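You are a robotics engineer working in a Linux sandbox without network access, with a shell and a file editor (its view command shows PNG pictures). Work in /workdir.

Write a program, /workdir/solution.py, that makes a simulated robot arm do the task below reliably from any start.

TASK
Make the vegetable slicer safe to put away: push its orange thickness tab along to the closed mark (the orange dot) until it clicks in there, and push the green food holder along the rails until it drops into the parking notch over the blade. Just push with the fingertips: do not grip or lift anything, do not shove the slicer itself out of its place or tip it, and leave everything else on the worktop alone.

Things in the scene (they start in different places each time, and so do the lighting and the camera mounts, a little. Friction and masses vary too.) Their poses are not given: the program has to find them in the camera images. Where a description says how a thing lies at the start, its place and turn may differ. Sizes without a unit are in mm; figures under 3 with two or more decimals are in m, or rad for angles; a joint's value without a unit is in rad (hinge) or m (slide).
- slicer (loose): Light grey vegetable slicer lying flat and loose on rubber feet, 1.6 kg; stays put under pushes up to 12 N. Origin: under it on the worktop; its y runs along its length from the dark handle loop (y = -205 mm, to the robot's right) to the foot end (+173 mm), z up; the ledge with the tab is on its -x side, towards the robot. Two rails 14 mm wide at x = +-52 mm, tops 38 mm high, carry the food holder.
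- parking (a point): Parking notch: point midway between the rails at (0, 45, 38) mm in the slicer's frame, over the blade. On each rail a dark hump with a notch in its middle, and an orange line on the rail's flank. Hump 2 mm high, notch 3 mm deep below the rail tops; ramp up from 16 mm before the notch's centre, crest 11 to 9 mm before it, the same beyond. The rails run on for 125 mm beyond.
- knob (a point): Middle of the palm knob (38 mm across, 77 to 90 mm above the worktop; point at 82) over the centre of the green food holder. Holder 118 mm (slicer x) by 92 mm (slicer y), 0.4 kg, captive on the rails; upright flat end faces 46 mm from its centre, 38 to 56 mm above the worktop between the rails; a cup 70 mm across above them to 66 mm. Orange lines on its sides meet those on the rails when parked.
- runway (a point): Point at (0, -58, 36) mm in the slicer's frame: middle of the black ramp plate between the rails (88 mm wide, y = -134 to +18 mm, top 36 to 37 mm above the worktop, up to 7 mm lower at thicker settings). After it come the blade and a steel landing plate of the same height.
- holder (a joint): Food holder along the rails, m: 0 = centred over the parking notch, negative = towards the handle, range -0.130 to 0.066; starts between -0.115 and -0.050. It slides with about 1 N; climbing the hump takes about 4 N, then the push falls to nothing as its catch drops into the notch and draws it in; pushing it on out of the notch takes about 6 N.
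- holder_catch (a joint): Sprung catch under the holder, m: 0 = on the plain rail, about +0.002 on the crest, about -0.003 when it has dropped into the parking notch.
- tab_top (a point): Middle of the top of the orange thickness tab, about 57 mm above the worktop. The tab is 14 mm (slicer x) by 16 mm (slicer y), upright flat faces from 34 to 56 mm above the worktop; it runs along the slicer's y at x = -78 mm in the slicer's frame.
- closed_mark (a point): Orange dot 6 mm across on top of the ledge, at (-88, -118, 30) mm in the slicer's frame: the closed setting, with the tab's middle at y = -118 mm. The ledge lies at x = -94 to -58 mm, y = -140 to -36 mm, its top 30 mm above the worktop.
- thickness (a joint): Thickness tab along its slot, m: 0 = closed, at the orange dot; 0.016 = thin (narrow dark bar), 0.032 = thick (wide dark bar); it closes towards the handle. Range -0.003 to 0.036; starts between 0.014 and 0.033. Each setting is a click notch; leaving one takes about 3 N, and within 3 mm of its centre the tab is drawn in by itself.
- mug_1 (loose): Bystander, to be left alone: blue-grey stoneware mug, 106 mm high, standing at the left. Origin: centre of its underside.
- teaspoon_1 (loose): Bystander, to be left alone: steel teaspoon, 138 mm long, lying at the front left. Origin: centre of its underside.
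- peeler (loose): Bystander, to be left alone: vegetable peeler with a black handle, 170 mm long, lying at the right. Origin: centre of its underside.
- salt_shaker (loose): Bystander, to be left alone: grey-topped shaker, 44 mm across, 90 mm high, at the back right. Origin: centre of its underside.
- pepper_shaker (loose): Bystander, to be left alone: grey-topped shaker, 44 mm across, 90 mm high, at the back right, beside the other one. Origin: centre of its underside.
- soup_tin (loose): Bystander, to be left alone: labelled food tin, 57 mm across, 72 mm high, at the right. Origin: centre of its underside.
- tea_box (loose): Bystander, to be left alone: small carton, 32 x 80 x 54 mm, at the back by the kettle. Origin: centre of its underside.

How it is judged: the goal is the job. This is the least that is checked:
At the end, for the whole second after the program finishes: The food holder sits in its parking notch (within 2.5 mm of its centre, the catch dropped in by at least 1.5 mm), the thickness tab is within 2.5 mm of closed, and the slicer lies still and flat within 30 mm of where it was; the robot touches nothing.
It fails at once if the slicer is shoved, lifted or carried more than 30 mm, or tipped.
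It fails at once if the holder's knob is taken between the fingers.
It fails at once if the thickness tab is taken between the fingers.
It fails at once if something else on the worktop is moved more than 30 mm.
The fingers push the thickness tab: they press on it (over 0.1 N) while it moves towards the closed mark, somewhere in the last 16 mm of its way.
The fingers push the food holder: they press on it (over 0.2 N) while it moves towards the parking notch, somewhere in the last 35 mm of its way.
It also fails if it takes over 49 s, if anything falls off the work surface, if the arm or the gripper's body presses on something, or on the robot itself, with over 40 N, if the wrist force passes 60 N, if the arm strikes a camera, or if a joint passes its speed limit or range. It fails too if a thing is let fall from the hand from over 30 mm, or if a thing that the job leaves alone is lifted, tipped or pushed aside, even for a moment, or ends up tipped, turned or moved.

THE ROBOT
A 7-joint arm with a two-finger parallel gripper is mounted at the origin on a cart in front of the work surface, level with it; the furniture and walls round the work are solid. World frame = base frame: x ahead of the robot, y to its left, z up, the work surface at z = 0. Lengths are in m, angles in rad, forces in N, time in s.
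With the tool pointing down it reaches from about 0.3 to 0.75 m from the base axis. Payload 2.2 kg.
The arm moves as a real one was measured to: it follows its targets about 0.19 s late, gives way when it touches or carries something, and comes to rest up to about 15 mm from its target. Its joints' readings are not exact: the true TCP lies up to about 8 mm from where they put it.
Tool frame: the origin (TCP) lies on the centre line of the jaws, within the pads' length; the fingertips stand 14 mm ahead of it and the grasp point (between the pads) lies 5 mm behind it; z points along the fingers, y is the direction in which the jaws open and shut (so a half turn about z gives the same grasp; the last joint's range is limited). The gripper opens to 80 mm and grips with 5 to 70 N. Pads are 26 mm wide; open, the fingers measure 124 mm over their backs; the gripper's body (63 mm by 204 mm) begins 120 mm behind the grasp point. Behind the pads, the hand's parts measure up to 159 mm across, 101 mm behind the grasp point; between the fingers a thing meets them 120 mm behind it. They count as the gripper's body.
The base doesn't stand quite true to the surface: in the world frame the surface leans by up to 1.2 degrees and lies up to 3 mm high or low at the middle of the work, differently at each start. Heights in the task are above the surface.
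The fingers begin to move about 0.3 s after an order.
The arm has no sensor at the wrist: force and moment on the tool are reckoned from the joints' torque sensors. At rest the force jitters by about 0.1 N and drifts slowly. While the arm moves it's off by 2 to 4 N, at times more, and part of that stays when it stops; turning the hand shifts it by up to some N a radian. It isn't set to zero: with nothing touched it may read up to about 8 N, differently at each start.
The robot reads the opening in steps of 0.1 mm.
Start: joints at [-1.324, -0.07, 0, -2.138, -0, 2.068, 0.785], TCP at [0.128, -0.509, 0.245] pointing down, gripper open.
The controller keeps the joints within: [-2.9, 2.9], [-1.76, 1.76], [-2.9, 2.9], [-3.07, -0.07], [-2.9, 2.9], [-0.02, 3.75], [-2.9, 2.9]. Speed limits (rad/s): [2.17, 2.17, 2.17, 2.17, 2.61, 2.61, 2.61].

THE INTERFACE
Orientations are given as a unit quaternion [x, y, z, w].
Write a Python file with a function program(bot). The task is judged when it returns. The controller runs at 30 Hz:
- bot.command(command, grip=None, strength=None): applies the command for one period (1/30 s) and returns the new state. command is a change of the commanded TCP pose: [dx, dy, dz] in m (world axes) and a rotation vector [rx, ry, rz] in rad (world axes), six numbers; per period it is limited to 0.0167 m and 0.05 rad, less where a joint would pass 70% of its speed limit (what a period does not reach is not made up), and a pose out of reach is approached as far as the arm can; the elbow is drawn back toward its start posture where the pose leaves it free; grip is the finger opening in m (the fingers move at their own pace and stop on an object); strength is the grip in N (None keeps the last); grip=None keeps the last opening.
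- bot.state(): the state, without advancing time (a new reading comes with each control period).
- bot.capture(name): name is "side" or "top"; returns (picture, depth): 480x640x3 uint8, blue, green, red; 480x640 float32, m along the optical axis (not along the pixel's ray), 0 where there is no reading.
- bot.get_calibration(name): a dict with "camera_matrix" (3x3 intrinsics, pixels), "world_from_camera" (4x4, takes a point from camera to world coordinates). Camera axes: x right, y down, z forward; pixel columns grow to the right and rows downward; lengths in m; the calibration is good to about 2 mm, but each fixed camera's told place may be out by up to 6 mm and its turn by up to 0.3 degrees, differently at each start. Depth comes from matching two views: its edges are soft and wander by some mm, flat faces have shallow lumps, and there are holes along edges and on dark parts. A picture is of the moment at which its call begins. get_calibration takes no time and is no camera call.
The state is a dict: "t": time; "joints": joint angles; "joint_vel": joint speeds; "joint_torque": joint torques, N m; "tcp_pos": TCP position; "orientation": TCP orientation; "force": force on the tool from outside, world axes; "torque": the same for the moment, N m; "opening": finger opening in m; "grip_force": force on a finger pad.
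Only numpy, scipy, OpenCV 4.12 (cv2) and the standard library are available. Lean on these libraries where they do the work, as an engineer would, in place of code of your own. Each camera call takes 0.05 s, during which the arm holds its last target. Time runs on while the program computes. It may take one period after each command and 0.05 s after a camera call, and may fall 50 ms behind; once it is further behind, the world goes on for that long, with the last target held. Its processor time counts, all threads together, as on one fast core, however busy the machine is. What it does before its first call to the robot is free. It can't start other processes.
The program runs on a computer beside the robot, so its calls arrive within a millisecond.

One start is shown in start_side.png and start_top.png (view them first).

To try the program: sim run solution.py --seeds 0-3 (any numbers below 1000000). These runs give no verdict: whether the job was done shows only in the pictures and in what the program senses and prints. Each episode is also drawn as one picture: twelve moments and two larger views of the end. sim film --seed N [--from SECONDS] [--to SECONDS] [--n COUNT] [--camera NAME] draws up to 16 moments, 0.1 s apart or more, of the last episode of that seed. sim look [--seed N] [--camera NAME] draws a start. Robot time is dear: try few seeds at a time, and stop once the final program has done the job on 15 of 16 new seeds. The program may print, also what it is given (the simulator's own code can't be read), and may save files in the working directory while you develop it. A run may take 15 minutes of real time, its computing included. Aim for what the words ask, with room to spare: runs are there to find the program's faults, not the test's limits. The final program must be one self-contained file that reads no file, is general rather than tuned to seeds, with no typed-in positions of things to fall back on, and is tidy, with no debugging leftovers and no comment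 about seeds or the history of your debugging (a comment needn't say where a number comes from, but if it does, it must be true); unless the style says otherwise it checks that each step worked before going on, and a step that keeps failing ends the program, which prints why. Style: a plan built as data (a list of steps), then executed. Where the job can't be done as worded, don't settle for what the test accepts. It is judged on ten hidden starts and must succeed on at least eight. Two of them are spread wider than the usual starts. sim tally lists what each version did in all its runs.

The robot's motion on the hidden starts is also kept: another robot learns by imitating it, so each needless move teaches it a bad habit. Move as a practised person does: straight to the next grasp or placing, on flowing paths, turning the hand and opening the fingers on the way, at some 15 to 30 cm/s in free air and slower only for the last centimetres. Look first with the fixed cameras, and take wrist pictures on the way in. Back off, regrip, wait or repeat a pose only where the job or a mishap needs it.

View /workdir/start_side.png

View /workdir/start_top.png

```bash
cd /workdir; ls -la; sim --help; sim run --help; sim look --help; sim film --help; python3 -c "import numpy,scipy,cv2;print(cv2.__version__)"; python3 -c "import matplotlib"; nproc
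```

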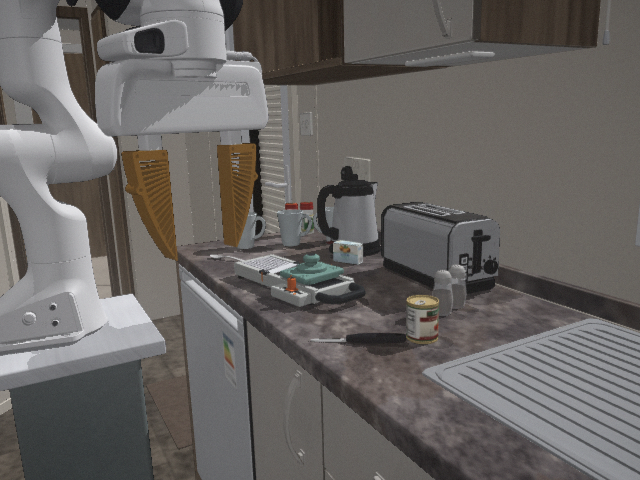

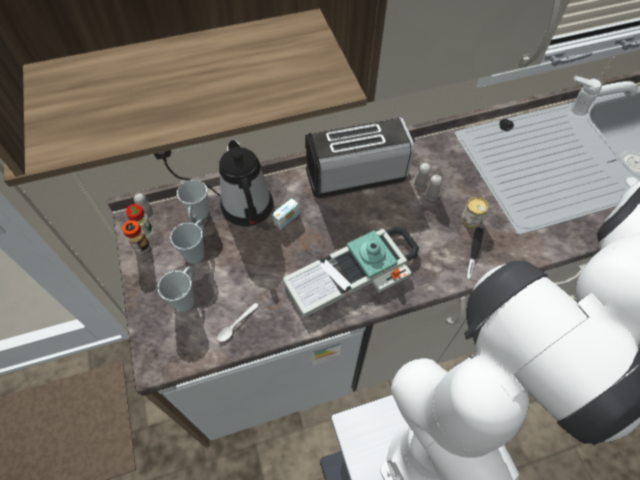

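```text
total 860
drwxr-xr-x  3 agent agent   4096 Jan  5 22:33 .
drwxr-xr-x 23 root  root    4096 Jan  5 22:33 ..
drwxr-xr-x  2 agent agent   4096 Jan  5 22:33 pics
-rw-r--r--  1 agent agent 495543 Jan  1  1970 start_side.png
-rw-r--r--  1 agent agent 370153 Jan  1  1970 start_top.png
usage: sim [-h] {run,look,film,tally} ...

positional arguments:
  {run,look,film,tally}

options:
  -h, --help            show this help message and exit
usage: sim run [-h] [--seeds SEEDS] [--film] program

positional arguments:
  program

options:
  -h, --help     show this help message and exit
  --seeds SEEDS
  --film
usage: sim look [-h] [--seed SEED] [--camera CAMERA]

options:
  -h, --help       show this help message and exit
  --seed SEED
  --camera CAMERA
usage: sim film [-h] [--seed SEED] [--from START] [--to STOP] [--n N]
                [--camera CAMERA]

options:
  -h, --help       show this help message and exit
  --seed SEED
  --from START
  --to STOP
  --n N
  --camera CAMERA
4.12.0
4
Traceback (most recent call last):
  File "<string>", line 1, in <module>
    import matplotlib
ModuleNotFoundError: No module named 'matplotlib'
```

```bash
cd /workdir; mkdir -p data; cat > grab.py <<'E'
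import numpy as np, pickle, time, os
def program(bot):
    d={'state':bot.state()}
    for c in ('top','side'):
        d[c]=dict(cal=bot.get_calibration(c),shots=[bot.capture(c) for _ in range(4)])
    n='data/g_%d.pkl'%(abs(hash(d['top']['cal']['world_from_camera'][0][3]))%100000)
    pickle.dump(d,open(n,'wb'))
    print(n,d['state'],d['top']['cal'],d['side']['cal'])
E
sim run grab.py --seeds 0-7; ls data pics
```

```text
seed 0: ran (1.7 s)
  peaks (forces smoothed over 0.04 s; joint_speed as a share of its limit): {'wrist_N': 0.06, 'joint_speed': 0.0}
  printed:
    data/g_21472.pkl {'t': 0.0, 'joints': array([-1.32401994e+00, -6.66733427e-02,  3.81994933e-05, -2.13760453e+00,
           -8.56304269e-08,  2.06757821e+00,  7.85037739e-01]), 'joint_vel': array([-1.57388072e-03, -8.06006451e-04, -1.39488671e-03, -5.10745179e-04,
            7.12728108e-04,  2.20897952e-03,  3.93599008e-05]), 'joint_torque': array([ -1.86828287, -30.81911892,  -1.9244824 ,  26.17871866,
             0.20481159,   3.60346946,   0.1669756 ]), 'tcp_pos': array([ 0.12821499, -0.50888864,  0.24345137]), 'orientation': array([ 0.78875731, -0.61470245, -0.00132318, -0.00102946]), 'force': array([ 2.49745003,  2.95661578, -4.83473406]), 'torque': array([ 0.49230977, -0.1870888 ,  0.13836556]), 'grip_force': 0.0, 'opening': 0.080444} {'camera_matrix': array([[496.64824455,   0.        , 322.62136844],
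           [  0.        , 496.64824455, 237.24190846],
           [  0.        ,   0.        ,   1.        ]]), 'world_from_camera': array([[-0.35010395, -0.79411294,  0.49680163, -0.08481111],
           [-0.93668773,  0.30052591, -0.17972275,  0.27502081],
           [-0.0065816 , -0.52826964, -0.84905116,  1.19710718],
           [ 0.        ,  0.        ,  0.        ,  1.        ]])} {'camera_matrix': array([[538.68856838,   0.        , 319.59054583],
           [  0.        , 538.68856838, 241.37157444],
           [  0.        ,   0.        ,   1.        ]]), 'world_from_camera': array([[ 0.8714437 , -0.1289543 ,  0.4732406 , -0.06847714],
           [-0.48964618, -0.17195632,  0.85479684, -1.10891482],
           [-0.02885302, -0.97662778, -0.21299223,  0.36129608],
           [ 0.        ,  0.        ,  0.        ,  1.        ]])}
seed 1: ran (1.7 s)
  peaks (forces smoothed over 0.04 s; joint_speed as a share of its limit): {'wrist_N': 0.05, 'joint_speed': 0.0}
  printed:
    data/g_4512.pkl {'t': 0.0, 'joints': array([-1.32399586e+00, -6.66695241e-02,  4.51565587e-06, -2.13762771e+00,
            6.79388089e-06,  2.06763524e+00,  7.84989813e-01]), 'joint_vel': array([-1.14896408e-03, -8.86479767e-04,  1.54517932e-03, -2.81800933e-06,
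            6.55107979e-04,  1.69482199e-03,  1.02313484e-03]), 'joint_torque': array([ 1.02723784e+00, -2.93470778e+01,  1.00308666e+00,  2.26725228e+01,
            6.36498551e-01,  2.16767697e+00,  2.19669158e-02]), 'tcp_pos': array([ 0.12821356, -0.5088964 ,  0.24344358]), 'orientation': array([ 0.78876812, -0.61468861, -0.00130877, -0.00102353]), 'force': array([-0.06901922, -4.1330064 , -1.2821648 ]), 'torque': array([ 0.00033811, -0.00859218,  0.00215113]), 'grip_force': 0.0, 'opening': 0.080444} {'camera_matrix': array([[496.64824455,   0.        , 322.62136844],
           [  0.        , 496.64824455, 237.24190846],
           [  0.        ,   0.        ,   1.        ]]), 'world_from_camera': array([[-0.39725388, -0.79227317,  0.46313343, -0.06571123],
           [-0.91769576,  0.3456363 , -0.19588271,  0.27894364],
           [-0.00488311, -0.50283076, -0.86437109,  1.19697009],
           [ 0.        ,  0.        ,  0.        ,  1.        ]])} {'camera_matrix': array([[538.68856838,   0.        , 319.59054583],
           [  0.        , 538.68856838, 241.37157444],
           [  0.        ,   0.        ,   1.        ]]), 'world_from_camera': array([[ 0.87593192, -0.14773733,  0.45925696, -0.04439081],
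           [-0.48181181, -0.21953243,  0.84832947, -1.09939433],
           [-0.02450813, -0.96435429, -0.26347705,  0.40534817],
           [ 0.        ,  0.        ,  0.        ,  1.        ]])}
seed 2: ran (1.7 s)
  peaks (forces smoothed over 0.04 s; joint_speed as a share of its limit): {'wrist_N': 0.07, 'joint_speed': 0.0}
  printed:
    data/g_41440.pkl {'t': 0.0, 'joints': array([-1.32396331e+00, -6.66465473e-02,  2.00958714e-05, -2.13760728e+00,
           -1.95227725e-05,  2.06766318e+00,  7.85006173e-01]), 'joint_vel': array([ 0.00076417,  0.00072468,  0.00078841, -0.00093897,  0.00104226,
            0.00063413, -0.00027277]), 'joint_torque': array([ -0.06794432, -30.42866709,  -0.11380443,  25.00471115,
             0.28262999,   2.84914836,   0.05291165]), 'tcp_pos': array([ 0.12823591, -0.5089059 ,  0.24344342]), 'orientation': array([ 0.78878176, -0.61467115, -0.00130621, -0.00100616]), 'force': array([-0.20320928, -0.49428006, -4.49882941]), 'torque': array([ 0.08222691, -0.3438585 ,  0.03191414]), 'grip_force': 0.0, 'opening': 0.080444} {'camera_matrix': array([[496.64824455,   0.        , 322.62136844],
           [  0.        , 496.64824455, 237.24190846],
           [  0.        ,   0.        ,   1.        ]]), 'world_from_camera': array([[-0.37366808, -0.78626381,  0.49209897, -0.10345451],
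           [-0.92703434,  0.3344663 , -0.16952767,  0.25324285],
           [-0.03129704, -0.51953972, -0.85387293,  1.21610304],
           [ 0.        ,  0.        ,  0.        ,  1.        ]])} {'camera_matrix': array([[538.68856838,   0.        , 319.59054583],
           [  0.        , 538.68856838, 241.37157444],
           [  0.        ,   0.        ,   1.        ]]), 'world_from_camera': array([[ 0.87932923, -0.11797969,  0.4613685 , -0.04727636],
           [-0.47568794, -0.17206797,  0.86262019, -1.11015509],
           [-0.02238492, -0.97799458, -0.20742591,  0.37083081],
           [ 0.        ,  0.        ,  0.        ,  1.        ]])}
seed 3: ran (1.7 s)
  peaks (forces smoothed over 0.04 s; joint_speed as a share of its limit): {'wrist_N': 0.08, 'joint_speed': 0.0}
  printed:
    data/g_12416.pkl {'t': 0.0, 'joints': array([-1.32398564e+00, -6.66821602e-02,  3.67465448e-05, -2.13761099e+00,
            3.93166288e-05,  2.06762175e+00,  7.85013616e-01]), 'joint_vel': array([ 1.31793294e-05,  1.69498847e-03, -2.35697953e-04, -3.90174333e-05,
            5.57490777e-04, -1.45379409e-03, -4.35293965e-04]), 'joint_torque': array([ -1.67490062, -27.25694725,  -1.77695848,  22.09204118,
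             0.38621269,   2.31418674,   0.10287653]), 'tcp_pos': array([ 0.12824285, -0.50889311,  0.24345679]), 'orientation': array([ 0.78876906, -0.61468743, -0.00129442, -0.00102903]), 'force': array([1.79514848, 0.86511901, 1.87151192]), 'torque': array([-0.02256391, -0.12480224,  0.06980244]), 'grip_force': 0.0, 'opening': 0.080444} {'camera_matrix': array([[496.64824455,   0.        , 322.62136844],
           [  0.        , 496.64824455, 237.24190846],
           [  0.        ,   0.        ,   1.        ]]), 'world_from_camera': array([[-0.3582054 , -0.78836577,  0.50016828, -0.1078217 ],
           [-0.93351781,  0.31119324, -0.17805413,  0.26275774],
           [-0.0152772 , -0.53069594, -0.84742458,  1.19668159],
           [ 0.        ,  0.        ,  0.        ,  1.        ]])} {'camera_matrix': array([[538.68856838,   0.        , 319.59054583],
           [  0.        , 538.68856838, 241.37157444],
           [  0.        ,   0.        ,   1.        ]]), 'world_from_camera': array([[ 0.87707554, -0.07054202,  0.47514453, -0.0764198 ],
           [-0.4783013 , -0.21956685,  0.85030481, -1.10949831],
           [ 0.04434377, -0.97304379, -0.22631705,  0.3645549 ],
           [ 0.        ,  0.        ,  0.        ,  1.        ]])}
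seed 4: ran (1.7 s)
  peaks (forces smoothed over 0.04 s; joint_speed as a share of its limit): {'wrist_N': 0.04, 'joint_speed': 0.0}
  printed:
    data/g_27680.pkl {'t': 0.0, 'joints': array([-1.32399013e+00, -6.66784415e-02,  1.32584312e-05, -2.13759028e+00,
            1.16570278e-05,  2.06761940e+00,  7.84961234e-01]), 'joint_vel': array([-0.00034976, -0.00075546, -0.00050055,  0.00047624,  0.00081103,
            0.00027724, -0.00014974]), 'joint_torque': array([  3.03121327, -28.95234087,   2.96268426,  23.46682396,
             1.69794695,   2.56485488,   0.27341172]), 'tcp_pos': array([ 0.12822469, -0.50890538,  0.24346423]), 'orientation': array([ 0.78878065, -0.61467258, -0.00129559, -0.00101562]), 'force': array([-5.45701693, -1.24996466, -1.19452701]), 'torque': array([-0.22520186,  0.76998455,  0.27245915]), 'grip_force': 0.0, 'opening': 0.080444} {'camera_matrix': array([[496.64824455,   0.        , 322.62136844],
           [  0.        , 496.64824455, 237.24190846],
           [  0.        ,   0.        ,   1.        ]]), 'world_from_camera': array([[-0.38730562, -0.78301349,  0.48670754, -0.06930115],
           [-0.92193043,  0.33249046, -0.19873191,  0.28003687],
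           [-0.00621585, -0.52568048, -0.85065939,  1.19301804],
           [ 0.        ,  0.        ,  0.        ,  1.        ]])} {'camera_matrix': array([[538.68856838,   0.        , 319.59054583],
           [  0.        , 538.68856838, 241.37157444],
           [  0.        ,   0.        ,   1.        ]]), 'world_from_camera': array([[ 0.87221889, -0.10745767,  0.47716565, -0.05725854],
           [-0.48896219, -0.21600751,  0.84513711, -1.09714054],
           [ 0.0122549 , -0.97046051, -0.24094857,  0.40897084],
           [ 0.        ,  0.        ,  0.        ,  1.        ]])}
seed 5: ran (1.7 s)
  peaks (forces smoothed over 0.04 s; joint_speed as a share of its limit): {'wrist_N': 0.09, 'joint_speed': 0.0}
  printed:
    data/g_47584.pkl {'t': 0.0, 'joints': array([-1.32398486e+00, -6.66604086e-02,  7.08854898e-06, -2.13764621e+00,
            1.64666244e-05,  2.06760192e+00,  7.84953932e-01]), 'joint_vel': array([-8.36019610e-04, -1.23738889e-03,  3.09410386e-05, -1.29083709e-04,
            5.90318203e-04, -2.02520608e-03, -1.00587093e-03]), 'joint_torque': array([  0.74484454, -27.66395144,   0.6564289 ,  21.73337445,
             0.77750783,   1.21526074,  -0.38039427]), 'tcp_pos': array([ 0.12821803, -0.50887634,  0.24342732]), 'orientation': array([ 0.78878186, -0.61467091, -0.00133023, -0.00104556]), 'force': array([-0.09030078, -3.19854547, -0.90269947]), 'torque': array([-1.11887004,  0.14822116, -0.40160025]), 'grip_force': 0.0, 'opening': 0.080444} {'camera_matrix': array([[496.64824455,   0.        , 322.62136844],
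           [  0.        , 496.64824455, 237.24190846],
           [  0.        ,   0.        ,   1.        ]]), 'world_from_camera': array([[-0.36607886, -0.78474015,  0.50016914, -0.10838481],
           [-0.93027215,  0.32251234, -0.17487002,  0.25514743],
           [-0.02408319, -0.52930964, -0.84808685,  1.21699214],
           [ 0.        ,  0.        ,  0.        ,  1.        ]])} {'camera_matrix': array([[538.68856838,   0.        , 319.59054583],
           [  0.        , 538.68856838, 241.37157444],
           [  0.        ,   0.        ,   1.        ]]), 'world_from_camera': array([[ 0.888173  , -0.12306367,  0.44272345, -0.03992946],
           [-0.45858211, -0.1762149 ,  0.8710056 , -1.1163783 ],
           [-0.02917467, -0.97662871, -0.21294412,  0.35985292],
           [ 0.        ,  0.        ,  0.        ,  1.        ]])}
seed 6: ran (1.7 s)
  peaks (forces smoothed over 0.04 s; joint_speed as a share of its limit): {'wrist_N': 0.05, 'joint_speed': 0.0}
  printed:
    data/g_46272.pkl {'t': 0.0, 'joints': array([-1.32402209e+00, -6.66885128e-02,  6.05484464e-06, -2.13761891e+00,
           -2.77116767e-05,  2.06765472e+00,  7.84995663e-01]), 'joint_vel': array([ 0.00017432, -0.00064322, -0.00025623,  0.00052959,  0.00071295,
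           -0.000985  , -0.0001679 ]), 'joint_torque': array([  0.87169397, -28.23599261,   0.82418405,  24.53040737,
             0.22009982,   3.67132439,  -0.66646677]), 'tcp_pos': array([ 0.12819633, -0.50891222,  0.24345932]), 'orientation': array([ 0.78876383, -0.61469418, -0.00129946, -0.00099703]), 'force': array([-0.78216816,  4.51959824,  0.35070336]), 'torque': array([ 0.69750278,  0.17467955, -0.68252292]), 'grip_force': 0.0, 'opening': 0.080444} {'camera_matrix': array([[496.64824455,   0.        , 322.62136844],
           [  0.        , 496.64824455, 237.24190846],
           [  0.        ,   0.        ,   1.        ]]), 'world_from_camera': array([[-0.32107369, -0.82097143,  0.4721415 , -0.08365362],
           [-0.9469468 ,  0.27078875, -0.17310463,  0.25305979],
           [ 0.01426335, -0.50267222, -0.86435941,  1.22686123],
           [ 0.        ,  0.        ,  0.        ,  1.        ]])} {'camera_matrix': array([[538.68856838,   0.        , 319.59054583],
           [  0.        , 538.68856838, 241.37157444],
           [  0.        ,   0.        ,   1.        ]]), 'world_from_camera': array([[ 0.88000852, -0.12227318,  0.45894909, -0.06004874],
           [-0.47488021, -0.209036  ,  0.85486416, -1.11127463],
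           [-0.00859007, -0.97023359, -0.24201858,  0.40253545],
           [ 0.        ,  0.        ,  0.        ,  1.        ]])}
seed 7: ran (1.7 s)
  peaks (forces smoothed over 0.04 s; joint_speed as a share of its limit): {'wrist_N': 0.06, 'joint_speed': 0.0}
  printed:
    data/g_832.pkl {'t': 0.0, 'joints': array([-1.32401320e+00, -6.66436956e-02,  1.34629237e-05, -2.13765632e+00,
            1.19875099e-05,  2.06760726e+00,  7.84994352e-01]), 'joint_vel': array([-9.03992795e-05,  1.06241592e-03,  7.42976308e-04, -4.62561922e-04,
            6.54850082e-04,  5.18216547e-04, -9.92890799e-04]), 'joint_torque': array([ -0.37928754, -27.89653724,  -0.47706447,  21.88790846,
             0.44349567,   1.76789042,  -0.10938929]), 'tcp_pos': array([ 0.12820486, -0.50887548,  0.24341433]), 'orientation': array([ 0.78876332, -0.61469466, -0.00134005, -0.00105043]), 'force': array([ 1.06523071, -3.06449406,  0.12005926]), 'torque': array([-0.36152584, -0.12542622, -0.12478394]), 'grip_force': 0.0, 'opening': 0.080444} {'camera_matrix': array([[496.64824455,   0.        , 322.62136844],
           [  0.        , 496.64824455, 237.24190846],
           [  0.        ,   0.        ,   1.        ]]), 'world_from_camera': array([[-0.42313753, -0.75926169,  0.49444546, -0.0952208 ],
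           [-0.90552285,  0.37325024, -0.20177371,  0.26734479],
           [-0.03135284, -0.53310969, -0.845465  ,  1.1830083 ],
           [ 0.        ,  0.        ,  0.        ,  1.        ]])} {'camera_matrix': array([[538.68856838,   0.        , 319.59054583],
           [  0.        , 538.68856838, 241.37157444],
           [  0.        ,   0.        ,   1.        ]]), 'world_from_camera': array([[ 0.88229503, -0.07253941,  0.46507366, -0.07012731],
           [-0.47020257, -0.18109469,  0.86377906, -1.12959237],
           [ 0.02156435, -0.9807868 , -0.19388716,  0.34209351],
           [ 0.        ,  0.        ,  0.        ,  1.        ]])}
8 run
data:
g_12416.pkl
g_21472.pkl
g_27680.pkl
g_41440.pkl
g_4512.pkl
g_46272.pkl
g_47584.pkl
g_832.pkl

pics:
```

```bash
cd /workdir/data; i=0; for n in 21472 4512 41440 12416 27680 47584 46272 832; do mv g_$n.pkl s$i.pkl; i=$((i+1)); done; cd ..
cat > view.py <<'E'
import numpy as np,cv2,pickle
def cloud(dep,cal):
    K=np.array(cal['camera_matrix']);T=np.array(cal['world_from_camera'])
    v,u=np.mgrid[:480,:640]
    P=np.stack([(u-K[0,2])/K[0,0]*dep,(v-K[1,2])/K[1,1]*dep,dep],-1)
    return P@T[:3,:3].T+T[:3,3]
if __name__=='__main__':
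  for c in ('top','side'):
    rows=[]
    for s in range(8):
        d=pickle.load(open(f'data/s{s}.pkl','rb'))[c]
        im,dep=d['shots'][0]
        P=cloud(dep,d['cal'])
        h=cv2.cvtColor(im,cv2.COLOR_BGR2HSV)
        m=(h[...,0]>65)&(h[...,0]<92)&(h[...,1]>50)&(P[...,2]>.03)&(P[...,2]<.1)&(dep>0)
        v,u=np.nonzero(m);u=int(np.median(u));v=int(np.median(v))
        print(c,s,np.median(P[m],0))
        sl=np.s_[v-50:v+70,u-100:u+60]
        a=cv2.resize(im[sl],None,fx=3,fy=3,interpolation=cv2.INTER_CUBIC)
        z=cv2.applyColorMap(np.clip((P[...,2]+.01)/.11*255,0,255).astype('u1'),cv2.COLORMAP_TURBO);z[dep==0]=0
        b=cv2.resize(z[sl],None,fx=3,fy=3,interpolation=cv2.INTER_NEAREST)
        rows.append(np.hstack([a,b]))
    cv2.imwrite(f'v_{c}.png',np.vstack([np.hstack(rows[i:i+2]) for i in range(0,8,2)]))
E
python3 view.py
```

View /workdir/v_top.png

View /workdir/v_side.png

```text
top 0 [ 0.52566279 -0.08317442  0.06440293]
top 1 [0.55032832 0.13489093 0.05636275]
top 2 [0.53456521 0.05689516 0.05682273]
top 3 [ 0.48832537 -0.04834191  0.05458394]
top 4 [0.49729295 0.09485431 0.05380368]
top 5 [ 0.5681596  -0.12778973  0.04854694]
top 6 [0.5082089  0.01760346 0.06107912]
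top 7 [0.52764018 0.11131851 0.06117061]
side 0 [ 0.52559578 -0.12064285  0.05449977]
side 1 [0.55889848 0.09009013 0.05173754]
side 2 [0.53238899 0.0317403  0.0566958 ]
side 3 [ 0.49143788 -0.07450318  0.0466483 ]
side 4 [0.49980061 0.06453324 0.05745917]
side 5 [ 0.56782771 -0.15924824  0.05273941]
side 6 [ 0.51106276 -0.01282031  0.06171563]
side 7 [0.52613148 0.07983099 0.05539865]
```

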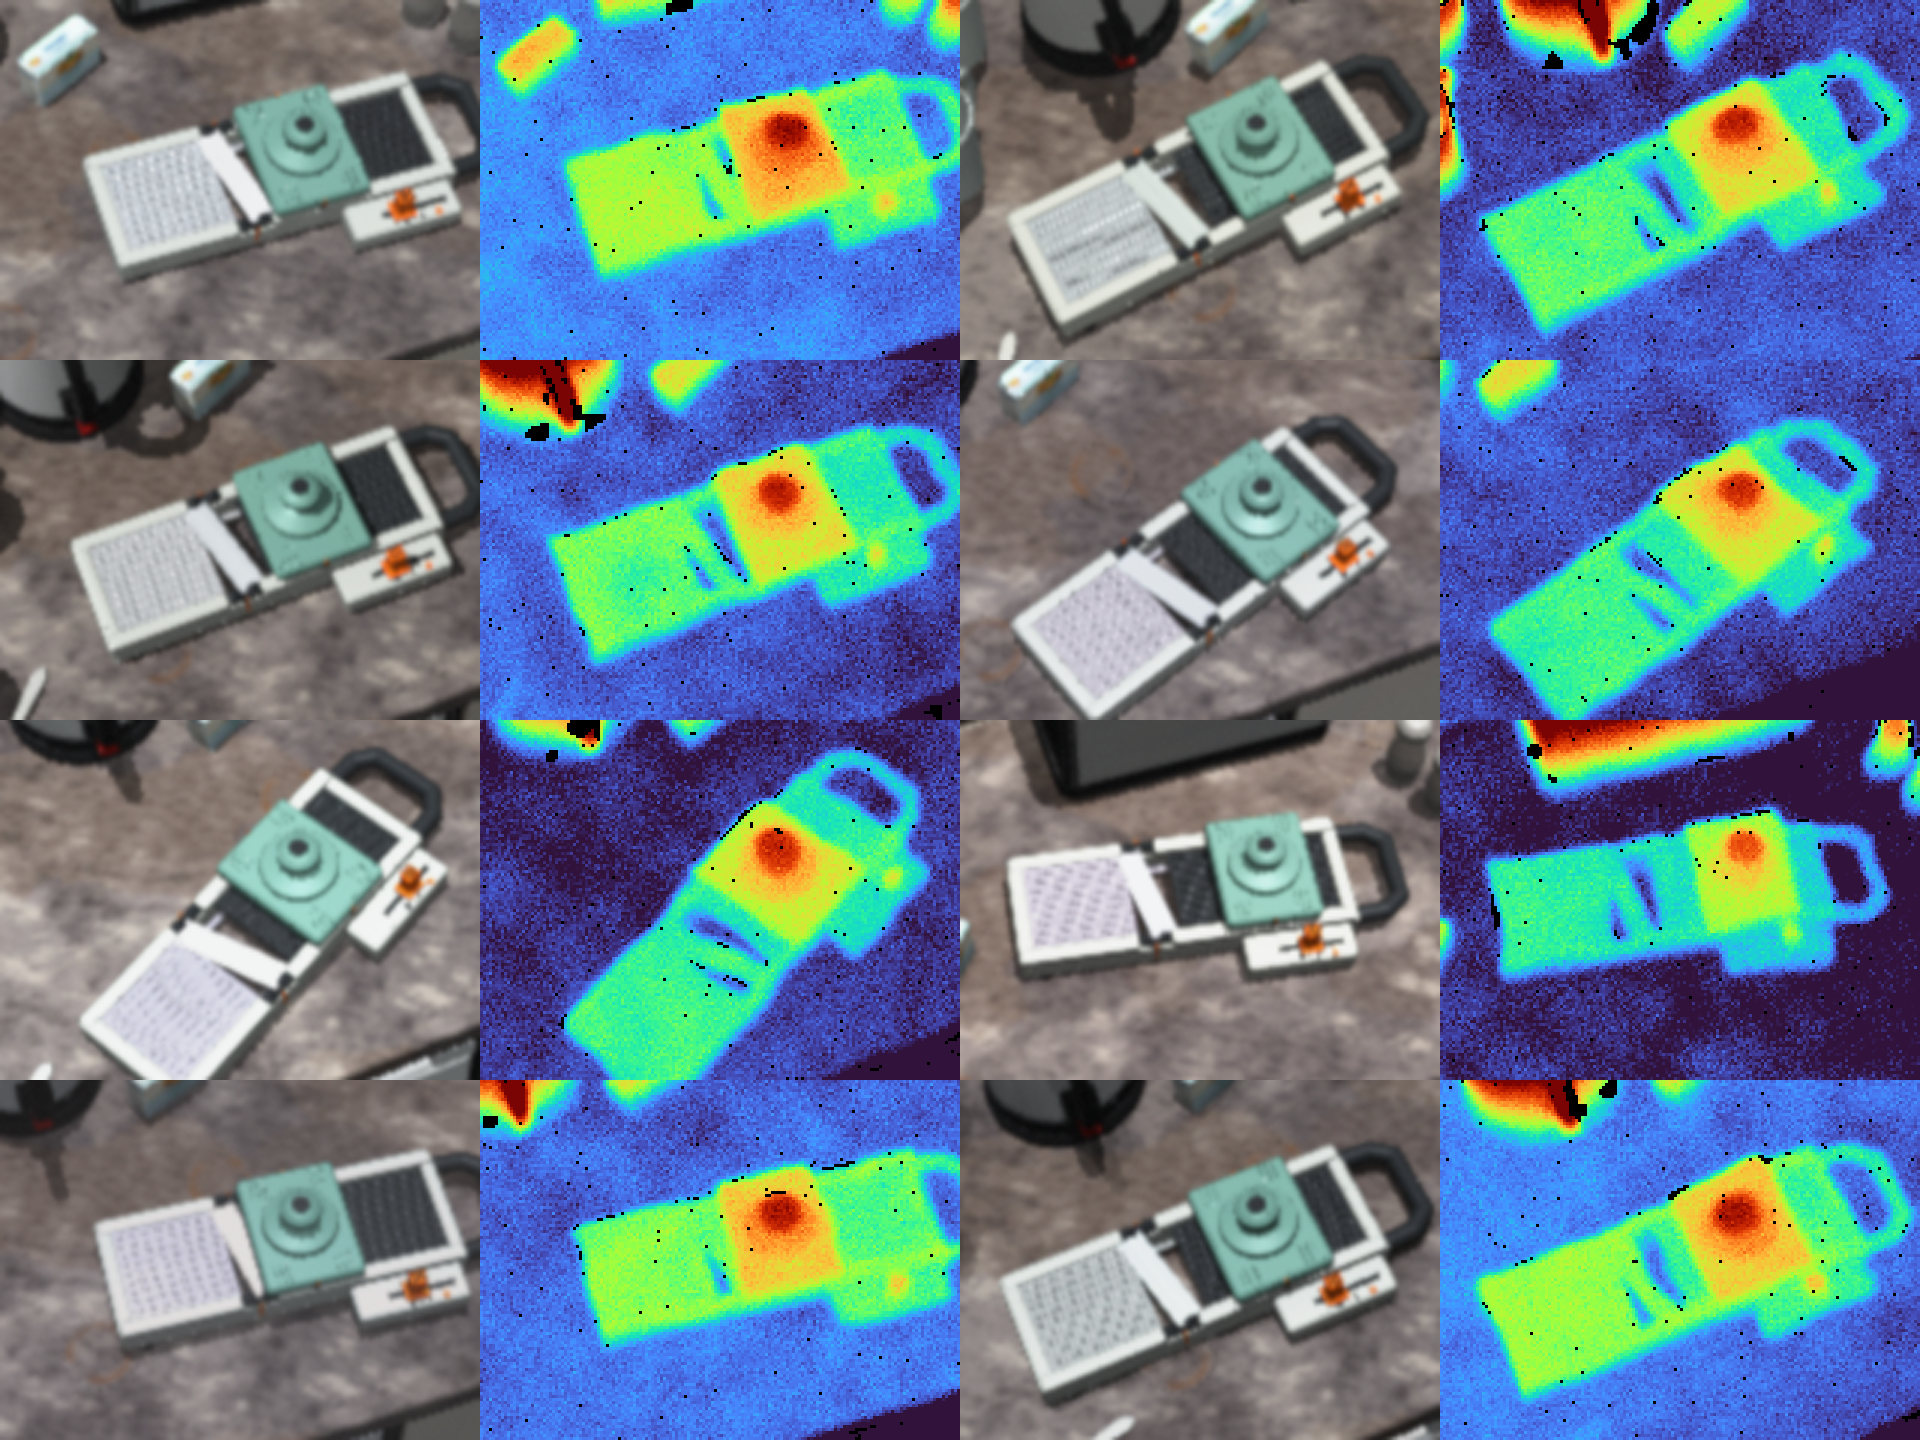

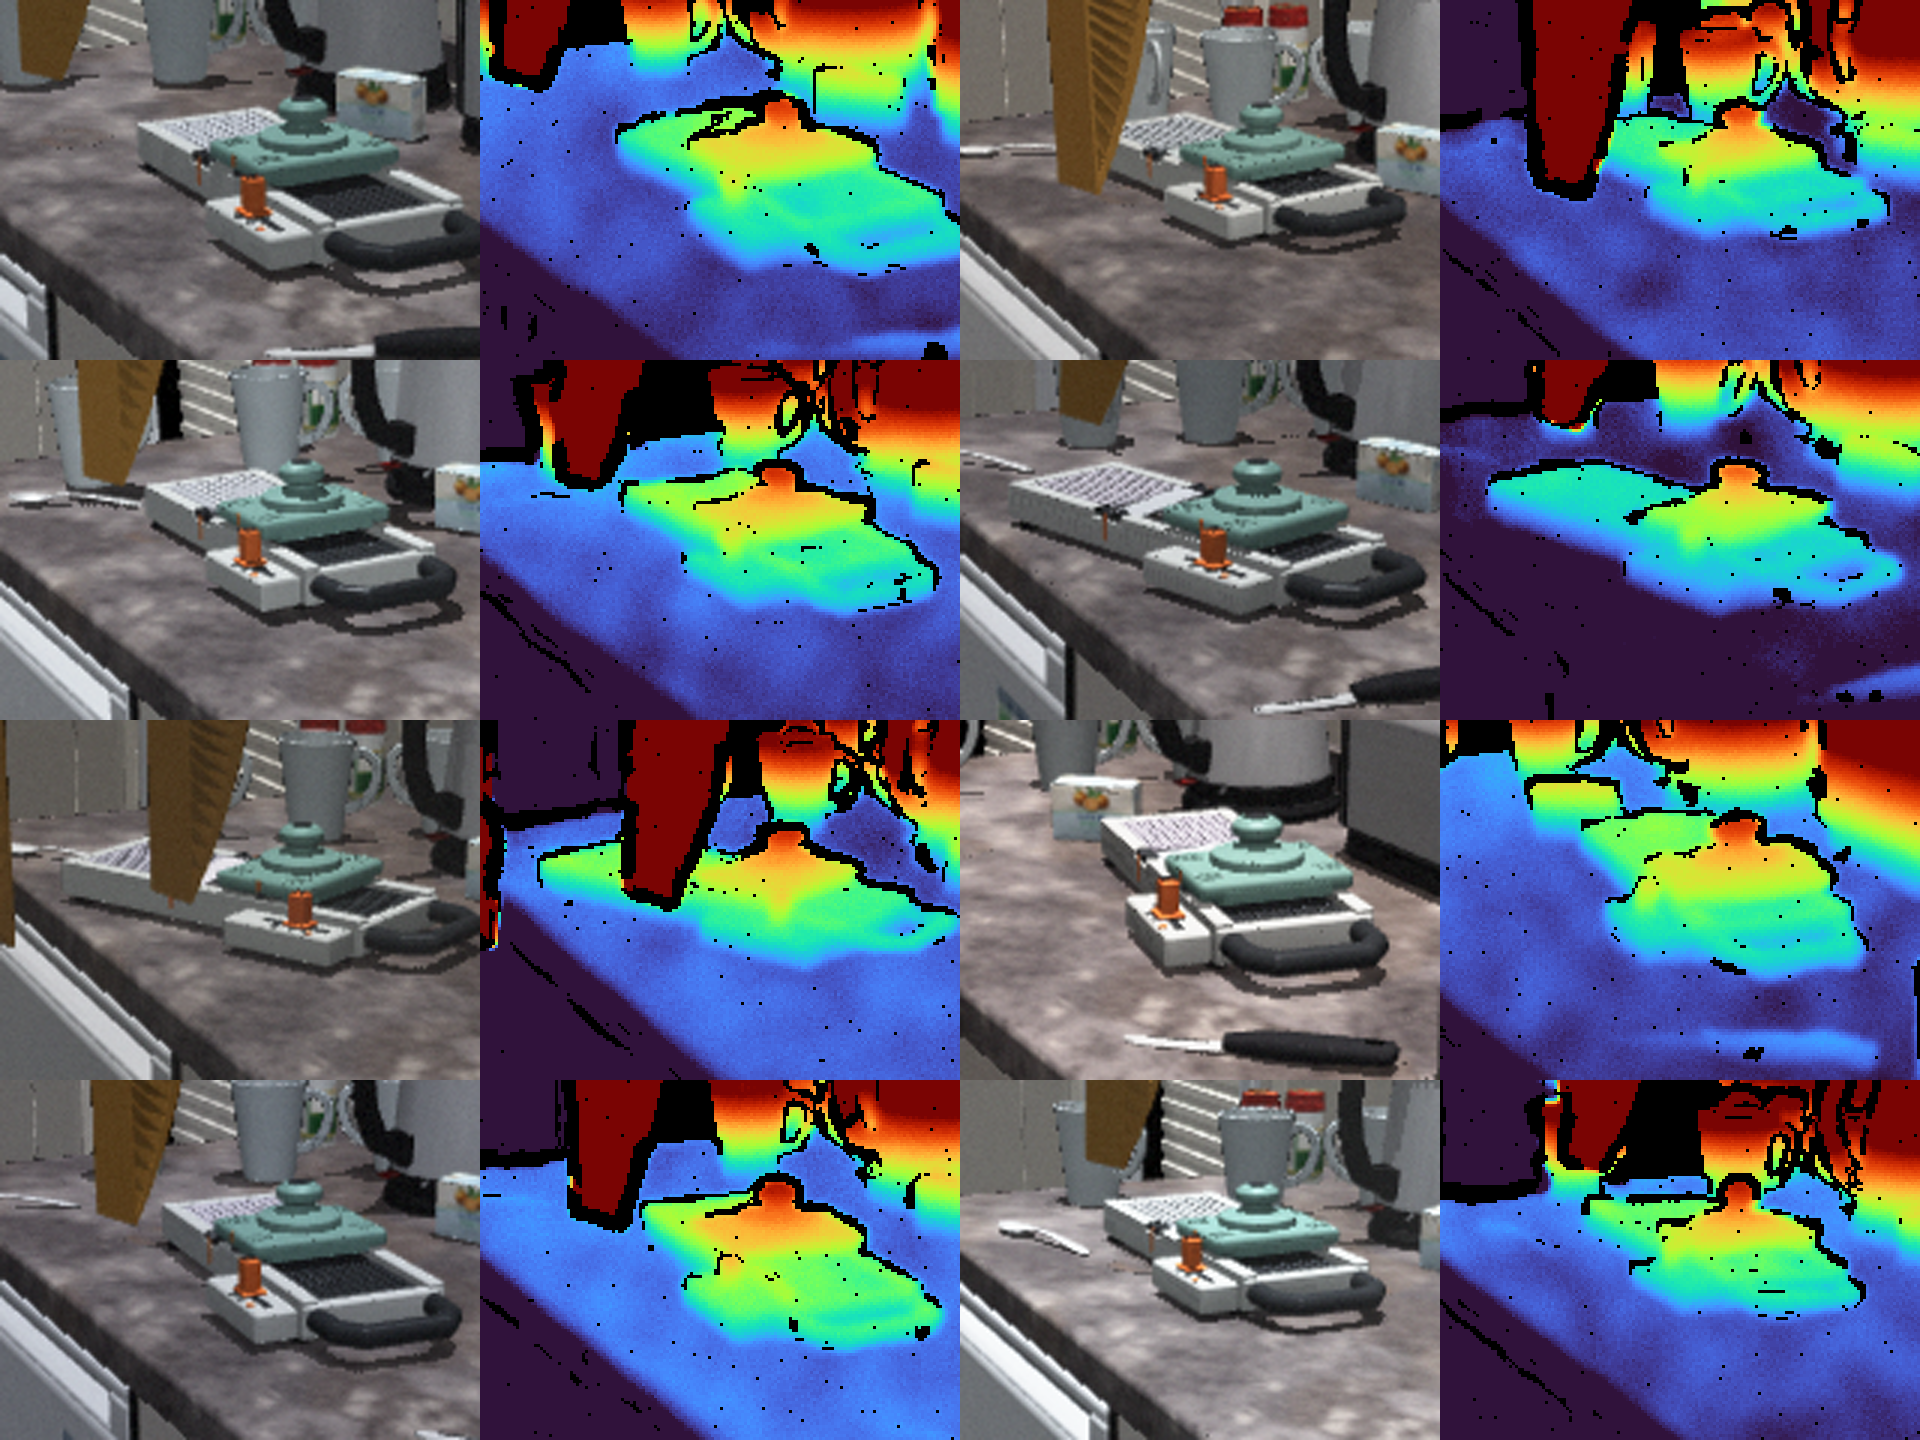

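```bash
cd /workdir; cat > per.py <<'E'
import numpy as np, cv2
from scipy import ndimage, optimize
from scipy.spatial.transform import Rotation
MM=1e-3
class Camera:
    def __init__(self, cal):
        self.K=np.array(cal['camera_matrix'],float); T=np.array(cal['world_from_camera'],float)
        self.R,self.pos=T[:3,:3],T[:3,3].copy()
    def project(self,P):
        p=(np.asarray(P)-self.pos)@self.R@self.K.T
        return p[...,:2]/p[...,2:]
    def rays(self,uv):
        uv=np.asarray(uv,float)
        return np.concatenate([uv,np.ones_like(uv[...,:1])],-1)@(self.R@np.linalg.inv(self.K)).T
class Frame:
    def __init__(s,origin,up,yaw):
        y=np.cross(up,[np.cos(yaw),np.sin(yaw),0]);y/=np.linalg.norm(y)
        s.origin,s.up,s.yaw=origin,up,yaw
        s.R=np.column_stack([np.cross(y,up),y,up])
    def world(s,p): return s.origin+np.asarray(p,float)*MM@s.R.T
    def local(s,p): return (p-s.origin)@s.R/MM
    def moved(s,dx,dy,dyaw): return Frame(s.world([dx,dy,0]),s.up,s.yaw+dyaw)
def sample(img,uv): return ndimage.map_coordinates(img,[uv[...,1],uv[...,0]],order=1,mode='nearest')
def coarse(cam,im,dep):
    v,u=np.nonzero(dep>0)
    P=cam.pos+cam.rays(np.column_stack([u,v]))*dep[v,u,None]
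    h=cv2.cvtColor(im,cv2.COLOR_BGR2HSV)
    g=cv2.inRange(h,(62,40,40),(92,255,255))
    ok=np.zeros_like(g);ok[v,u]=(P[:,2]>.02)&(P[:,2]<.12)
    n,lab,st,_=cv2.connectedComponentsWithStats(g&(ok*255))
    k=1+st[1:,4].argmax()
    c=np.median(P[lab[v,u]==k],0)
    near=P[(np.linalg.norm(P[:,:2]-c[:2],axis=1)<.33)&(abs(P[:,2])<.12)]
    Q=near[abs(near[:,2]-(c[2]-.056))<.015][::5]
    for tol in (.02,.006,.004):
        A=np.column_stack([Q[:,:2]-c[:2],np.ones(len(Q))]);w=np.linalg.lstsq(A,Q[:,2],rcond=None)[0]
        Q=Q[abs(A@w-Q[:,2])<tol]
    up=np.array([-w[0],-w[1],1]);up/=np.linalg.norm(up)
    foot=np.array([c[0],c[1],w[2]])
    H=np.zeros(dep.shape,np.float32);H[v,u]=(P-foot)@up
    foot=cam.pos+(foot-cam.pos)*cam.pos[2]/(cam.pos[2]-foot[2])
    raised=cv2.blur(((H>.018)&(H<.1)).astype(np.float32),(3,3))
    x,y=np.meshgrid(np.arange(-115,90,10.),np.arange(-145,200,10.));x,y=x.ravel(),y.ravel()
    body=((abs(x)<59)&(y<173))|((x>-94)&(x<0)&(y>-140)&(y<-36))
    pts=np.column_stack([x,y,np.full_like(x,30)])
    qs=np.arange(-90,115,4.)
    G=pts[None]-qs[:,None,None]*[0,1,0]
    best=(-1e9,)
    for yaw in np.radians(np.arange(-90,90,3)):
        f=Frame(foot,up,yaw)
        sc=(sample(raised,cam.project(f.world(G)))*2-1)@np.where(body,1,-1)/len(x)
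        if sc.max()>best[0]: best=(sc.max(),f.moved(0,-qs[sc.argmax()],0),qs[sc.argmax()]-45)
    return best+(w,)
def seg(a,b,n,step=5):
    a,b=np.array(a,float),np.array(b,float)
    p=np.linspace(a,b,int(np.linalg.norm(b-a)/step)+1)
    return np.hstack([p,np.tile([*n,0],(len(p),1))])
def rect(cam,im,f,z,s=3):
    x,y=np.meshgrid(np.arange(80,-120,-1/s),np.arange(190,-220,-1/s),indexing='ij')
    uv=cam.project(f.world(np.stack([x,y,x*0+z],-1))).astype('f4')
    return cv2.remap(im,uv[...,0],uv[...,1],cv2.INTER_CUBIC)
E
cat > t1.py <<'E'
from per import *
import pickle,time
EDG=np.vstack([seg((59,-140,38),(59,25,38),(-1,0)),seg((59,65,38),(59,165,38),(-1,0)),seg((-59,65,38),(-59,165,38),(1,0)),seg((-50,173,38),(50,173,38),(0,-1)),
 seg((-94,-135,30),(-94,-41,30),(1,0),3),seg((-90,-140,30),(-66,-140,30),(0,1),2),seg((-90,-36,30),(-66,-36,30),(0,-1),2)])
out=[]
for s in range(8):
    d=pickle.load(open(f'data/s{s}.pkl','rb'))['top'];cam=Camera(d['cal']);im,dep=d['shots'][0]
    t=time.time();sc,f,q,w=coarse(cam,im,dep)
    g=cv2.GaussianBlur(im.min(2).astype('f4'),(0,0),.7)
    E=EDG[(abs(EDG[:,1]-45-q)>60)|(EDG[:,0]<-60)]
    for r in (6,2.5):
        def cost(p):
            F=f.moved(p[0],p[1],p[2]/150)
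            return -np.mean(sample(g,cam.project(F.world(E[:,:3]+r*E[:,3:])))-sample(g,cam.project(F.world(E[:,:3]-r*E[:,3:]))))
        o=optimize.minimize(cost,np.zeros(3),method='Nelder-Mead',options=dict(initial_simplex=np.vstack([np.zeros(3),np.eye(3)*r]),xatol=.05,fatol=.05))
        f=f.moved(o.x[0],o.x[1],o.x[2]/150);print('  ',o.x.round(1),o.fun)
    print(s,sc,f.origin,np.degrees(f.yaw),q,w,time.time()-t)
    out.append((rect(cam,im,f,38),rect(cam,im,f,30)))
def grid(a):
    a=a.copy()
    for x in (59,45,-45,-59,-94,-78): cv2.line(a,(0,(80-x)*3),(1230,(80-x)*3),(0,0,255))
    for y in (173,45,-36,-118,-134,-140,-205): cv2.line(a,((190-y)*3,0),((190-y)*3,600),(0,0,255))
    return a
m=np.mean(out,0).astype('u1')
cv2.imwrite('v.png',np.vstack([grid(m[0]),grid(m[1])]))
E
python3 t1.py
```

View /workdir/v.png

```text
   [11.7 -4.3  8.1] -106.163818359375
   [0.2 0.2 0.2] -61.145938873291016
0 0.7766167865318506 [ 5.43576094e-01 -7.34153596e-02  1.56358106e-04] -2.82649339799507 -63.0 [0.00304096 0.00924335 0.00759594] 0.17883753776550293
   [ 7.9 -6.1  1.9] -112.8178939819336
   [0.4 0.7 0.4] -66.80281066894531
1 0.8075054978026824 [5.53807599e-01 1.80366604e-01 1.03956157e-04] 6.903112652000977 -95.0 [-0.01546399  0.00353297 -0.0012399 ] 0.15412306785583496
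   [ 9.7 -0.7  9. ] -111.1769027709961
   [ 0.2 -0.2  0.3] -66.5445785522461
2 0.7472625140430165 [0.545927   0.08555593 0.00055408] 0.544739311860212 -75.0 [ 0.0068464   0.01666274 -0.00056908] 0.15986347198486328
   [ 5.9 -7.   8.7] -120.51693725585938
   [ 0.   0.2 -0.3] -73.84268951416016
3 0.8440250706510479 [ 4.78116171e-01  6.93456550e-03 -1.76754155e-04] 18.215007250667824 -107.0 [ 0.01890759 -0.00025308 -0.00227438] 0.15838265419006348
   [ 6.1 -3.6  3.2] -124.68323516845703
   [-0.1  0.4  0.1] -79.70618438720703
4 0.8504085358308286 [4.83369943e-01 1.32530922e-01 8.73951058e-05] 28.267034455018738 -87.0 [-0.01206321 -0.0016094  -0.00432868] 0.16003990173339844
   [ 9.8 -3.6  5.6] -127.00019073486328
   [-0.2  0.3 -0. ] -73.85277557373047
5 0.784291960755173 [ 0.58758413 -0.06663617  0.00093019] -12.850794529577994 -111.0 [-0.00073293  0.0163394  -0.00986633] 0.15710663795471191
   [10.7 -2.9  5.6] -108.83863067626953
   [0.1 0.5 0.3] -64.60502624511719
6 0.8088564717850718 [ 5.22419078e-01  1.86045592e-02 -1.26282898e-04] -3.746605511164678 -51.0 [-0.01141365  0.00038687  0.00497102] 0.15885043144226074
   [10.8 -5.8  8.4] -123.1729965209961
   [ 0.   0.1 -0.1] -74.99710845947266
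7 0.7643012453098686 [0.5432971  0.15830513 0.00100684] 0.14777315368387048 -99.0 [0.01563169 0.01676736 0.0042466 ] 0.15801620483398438
```

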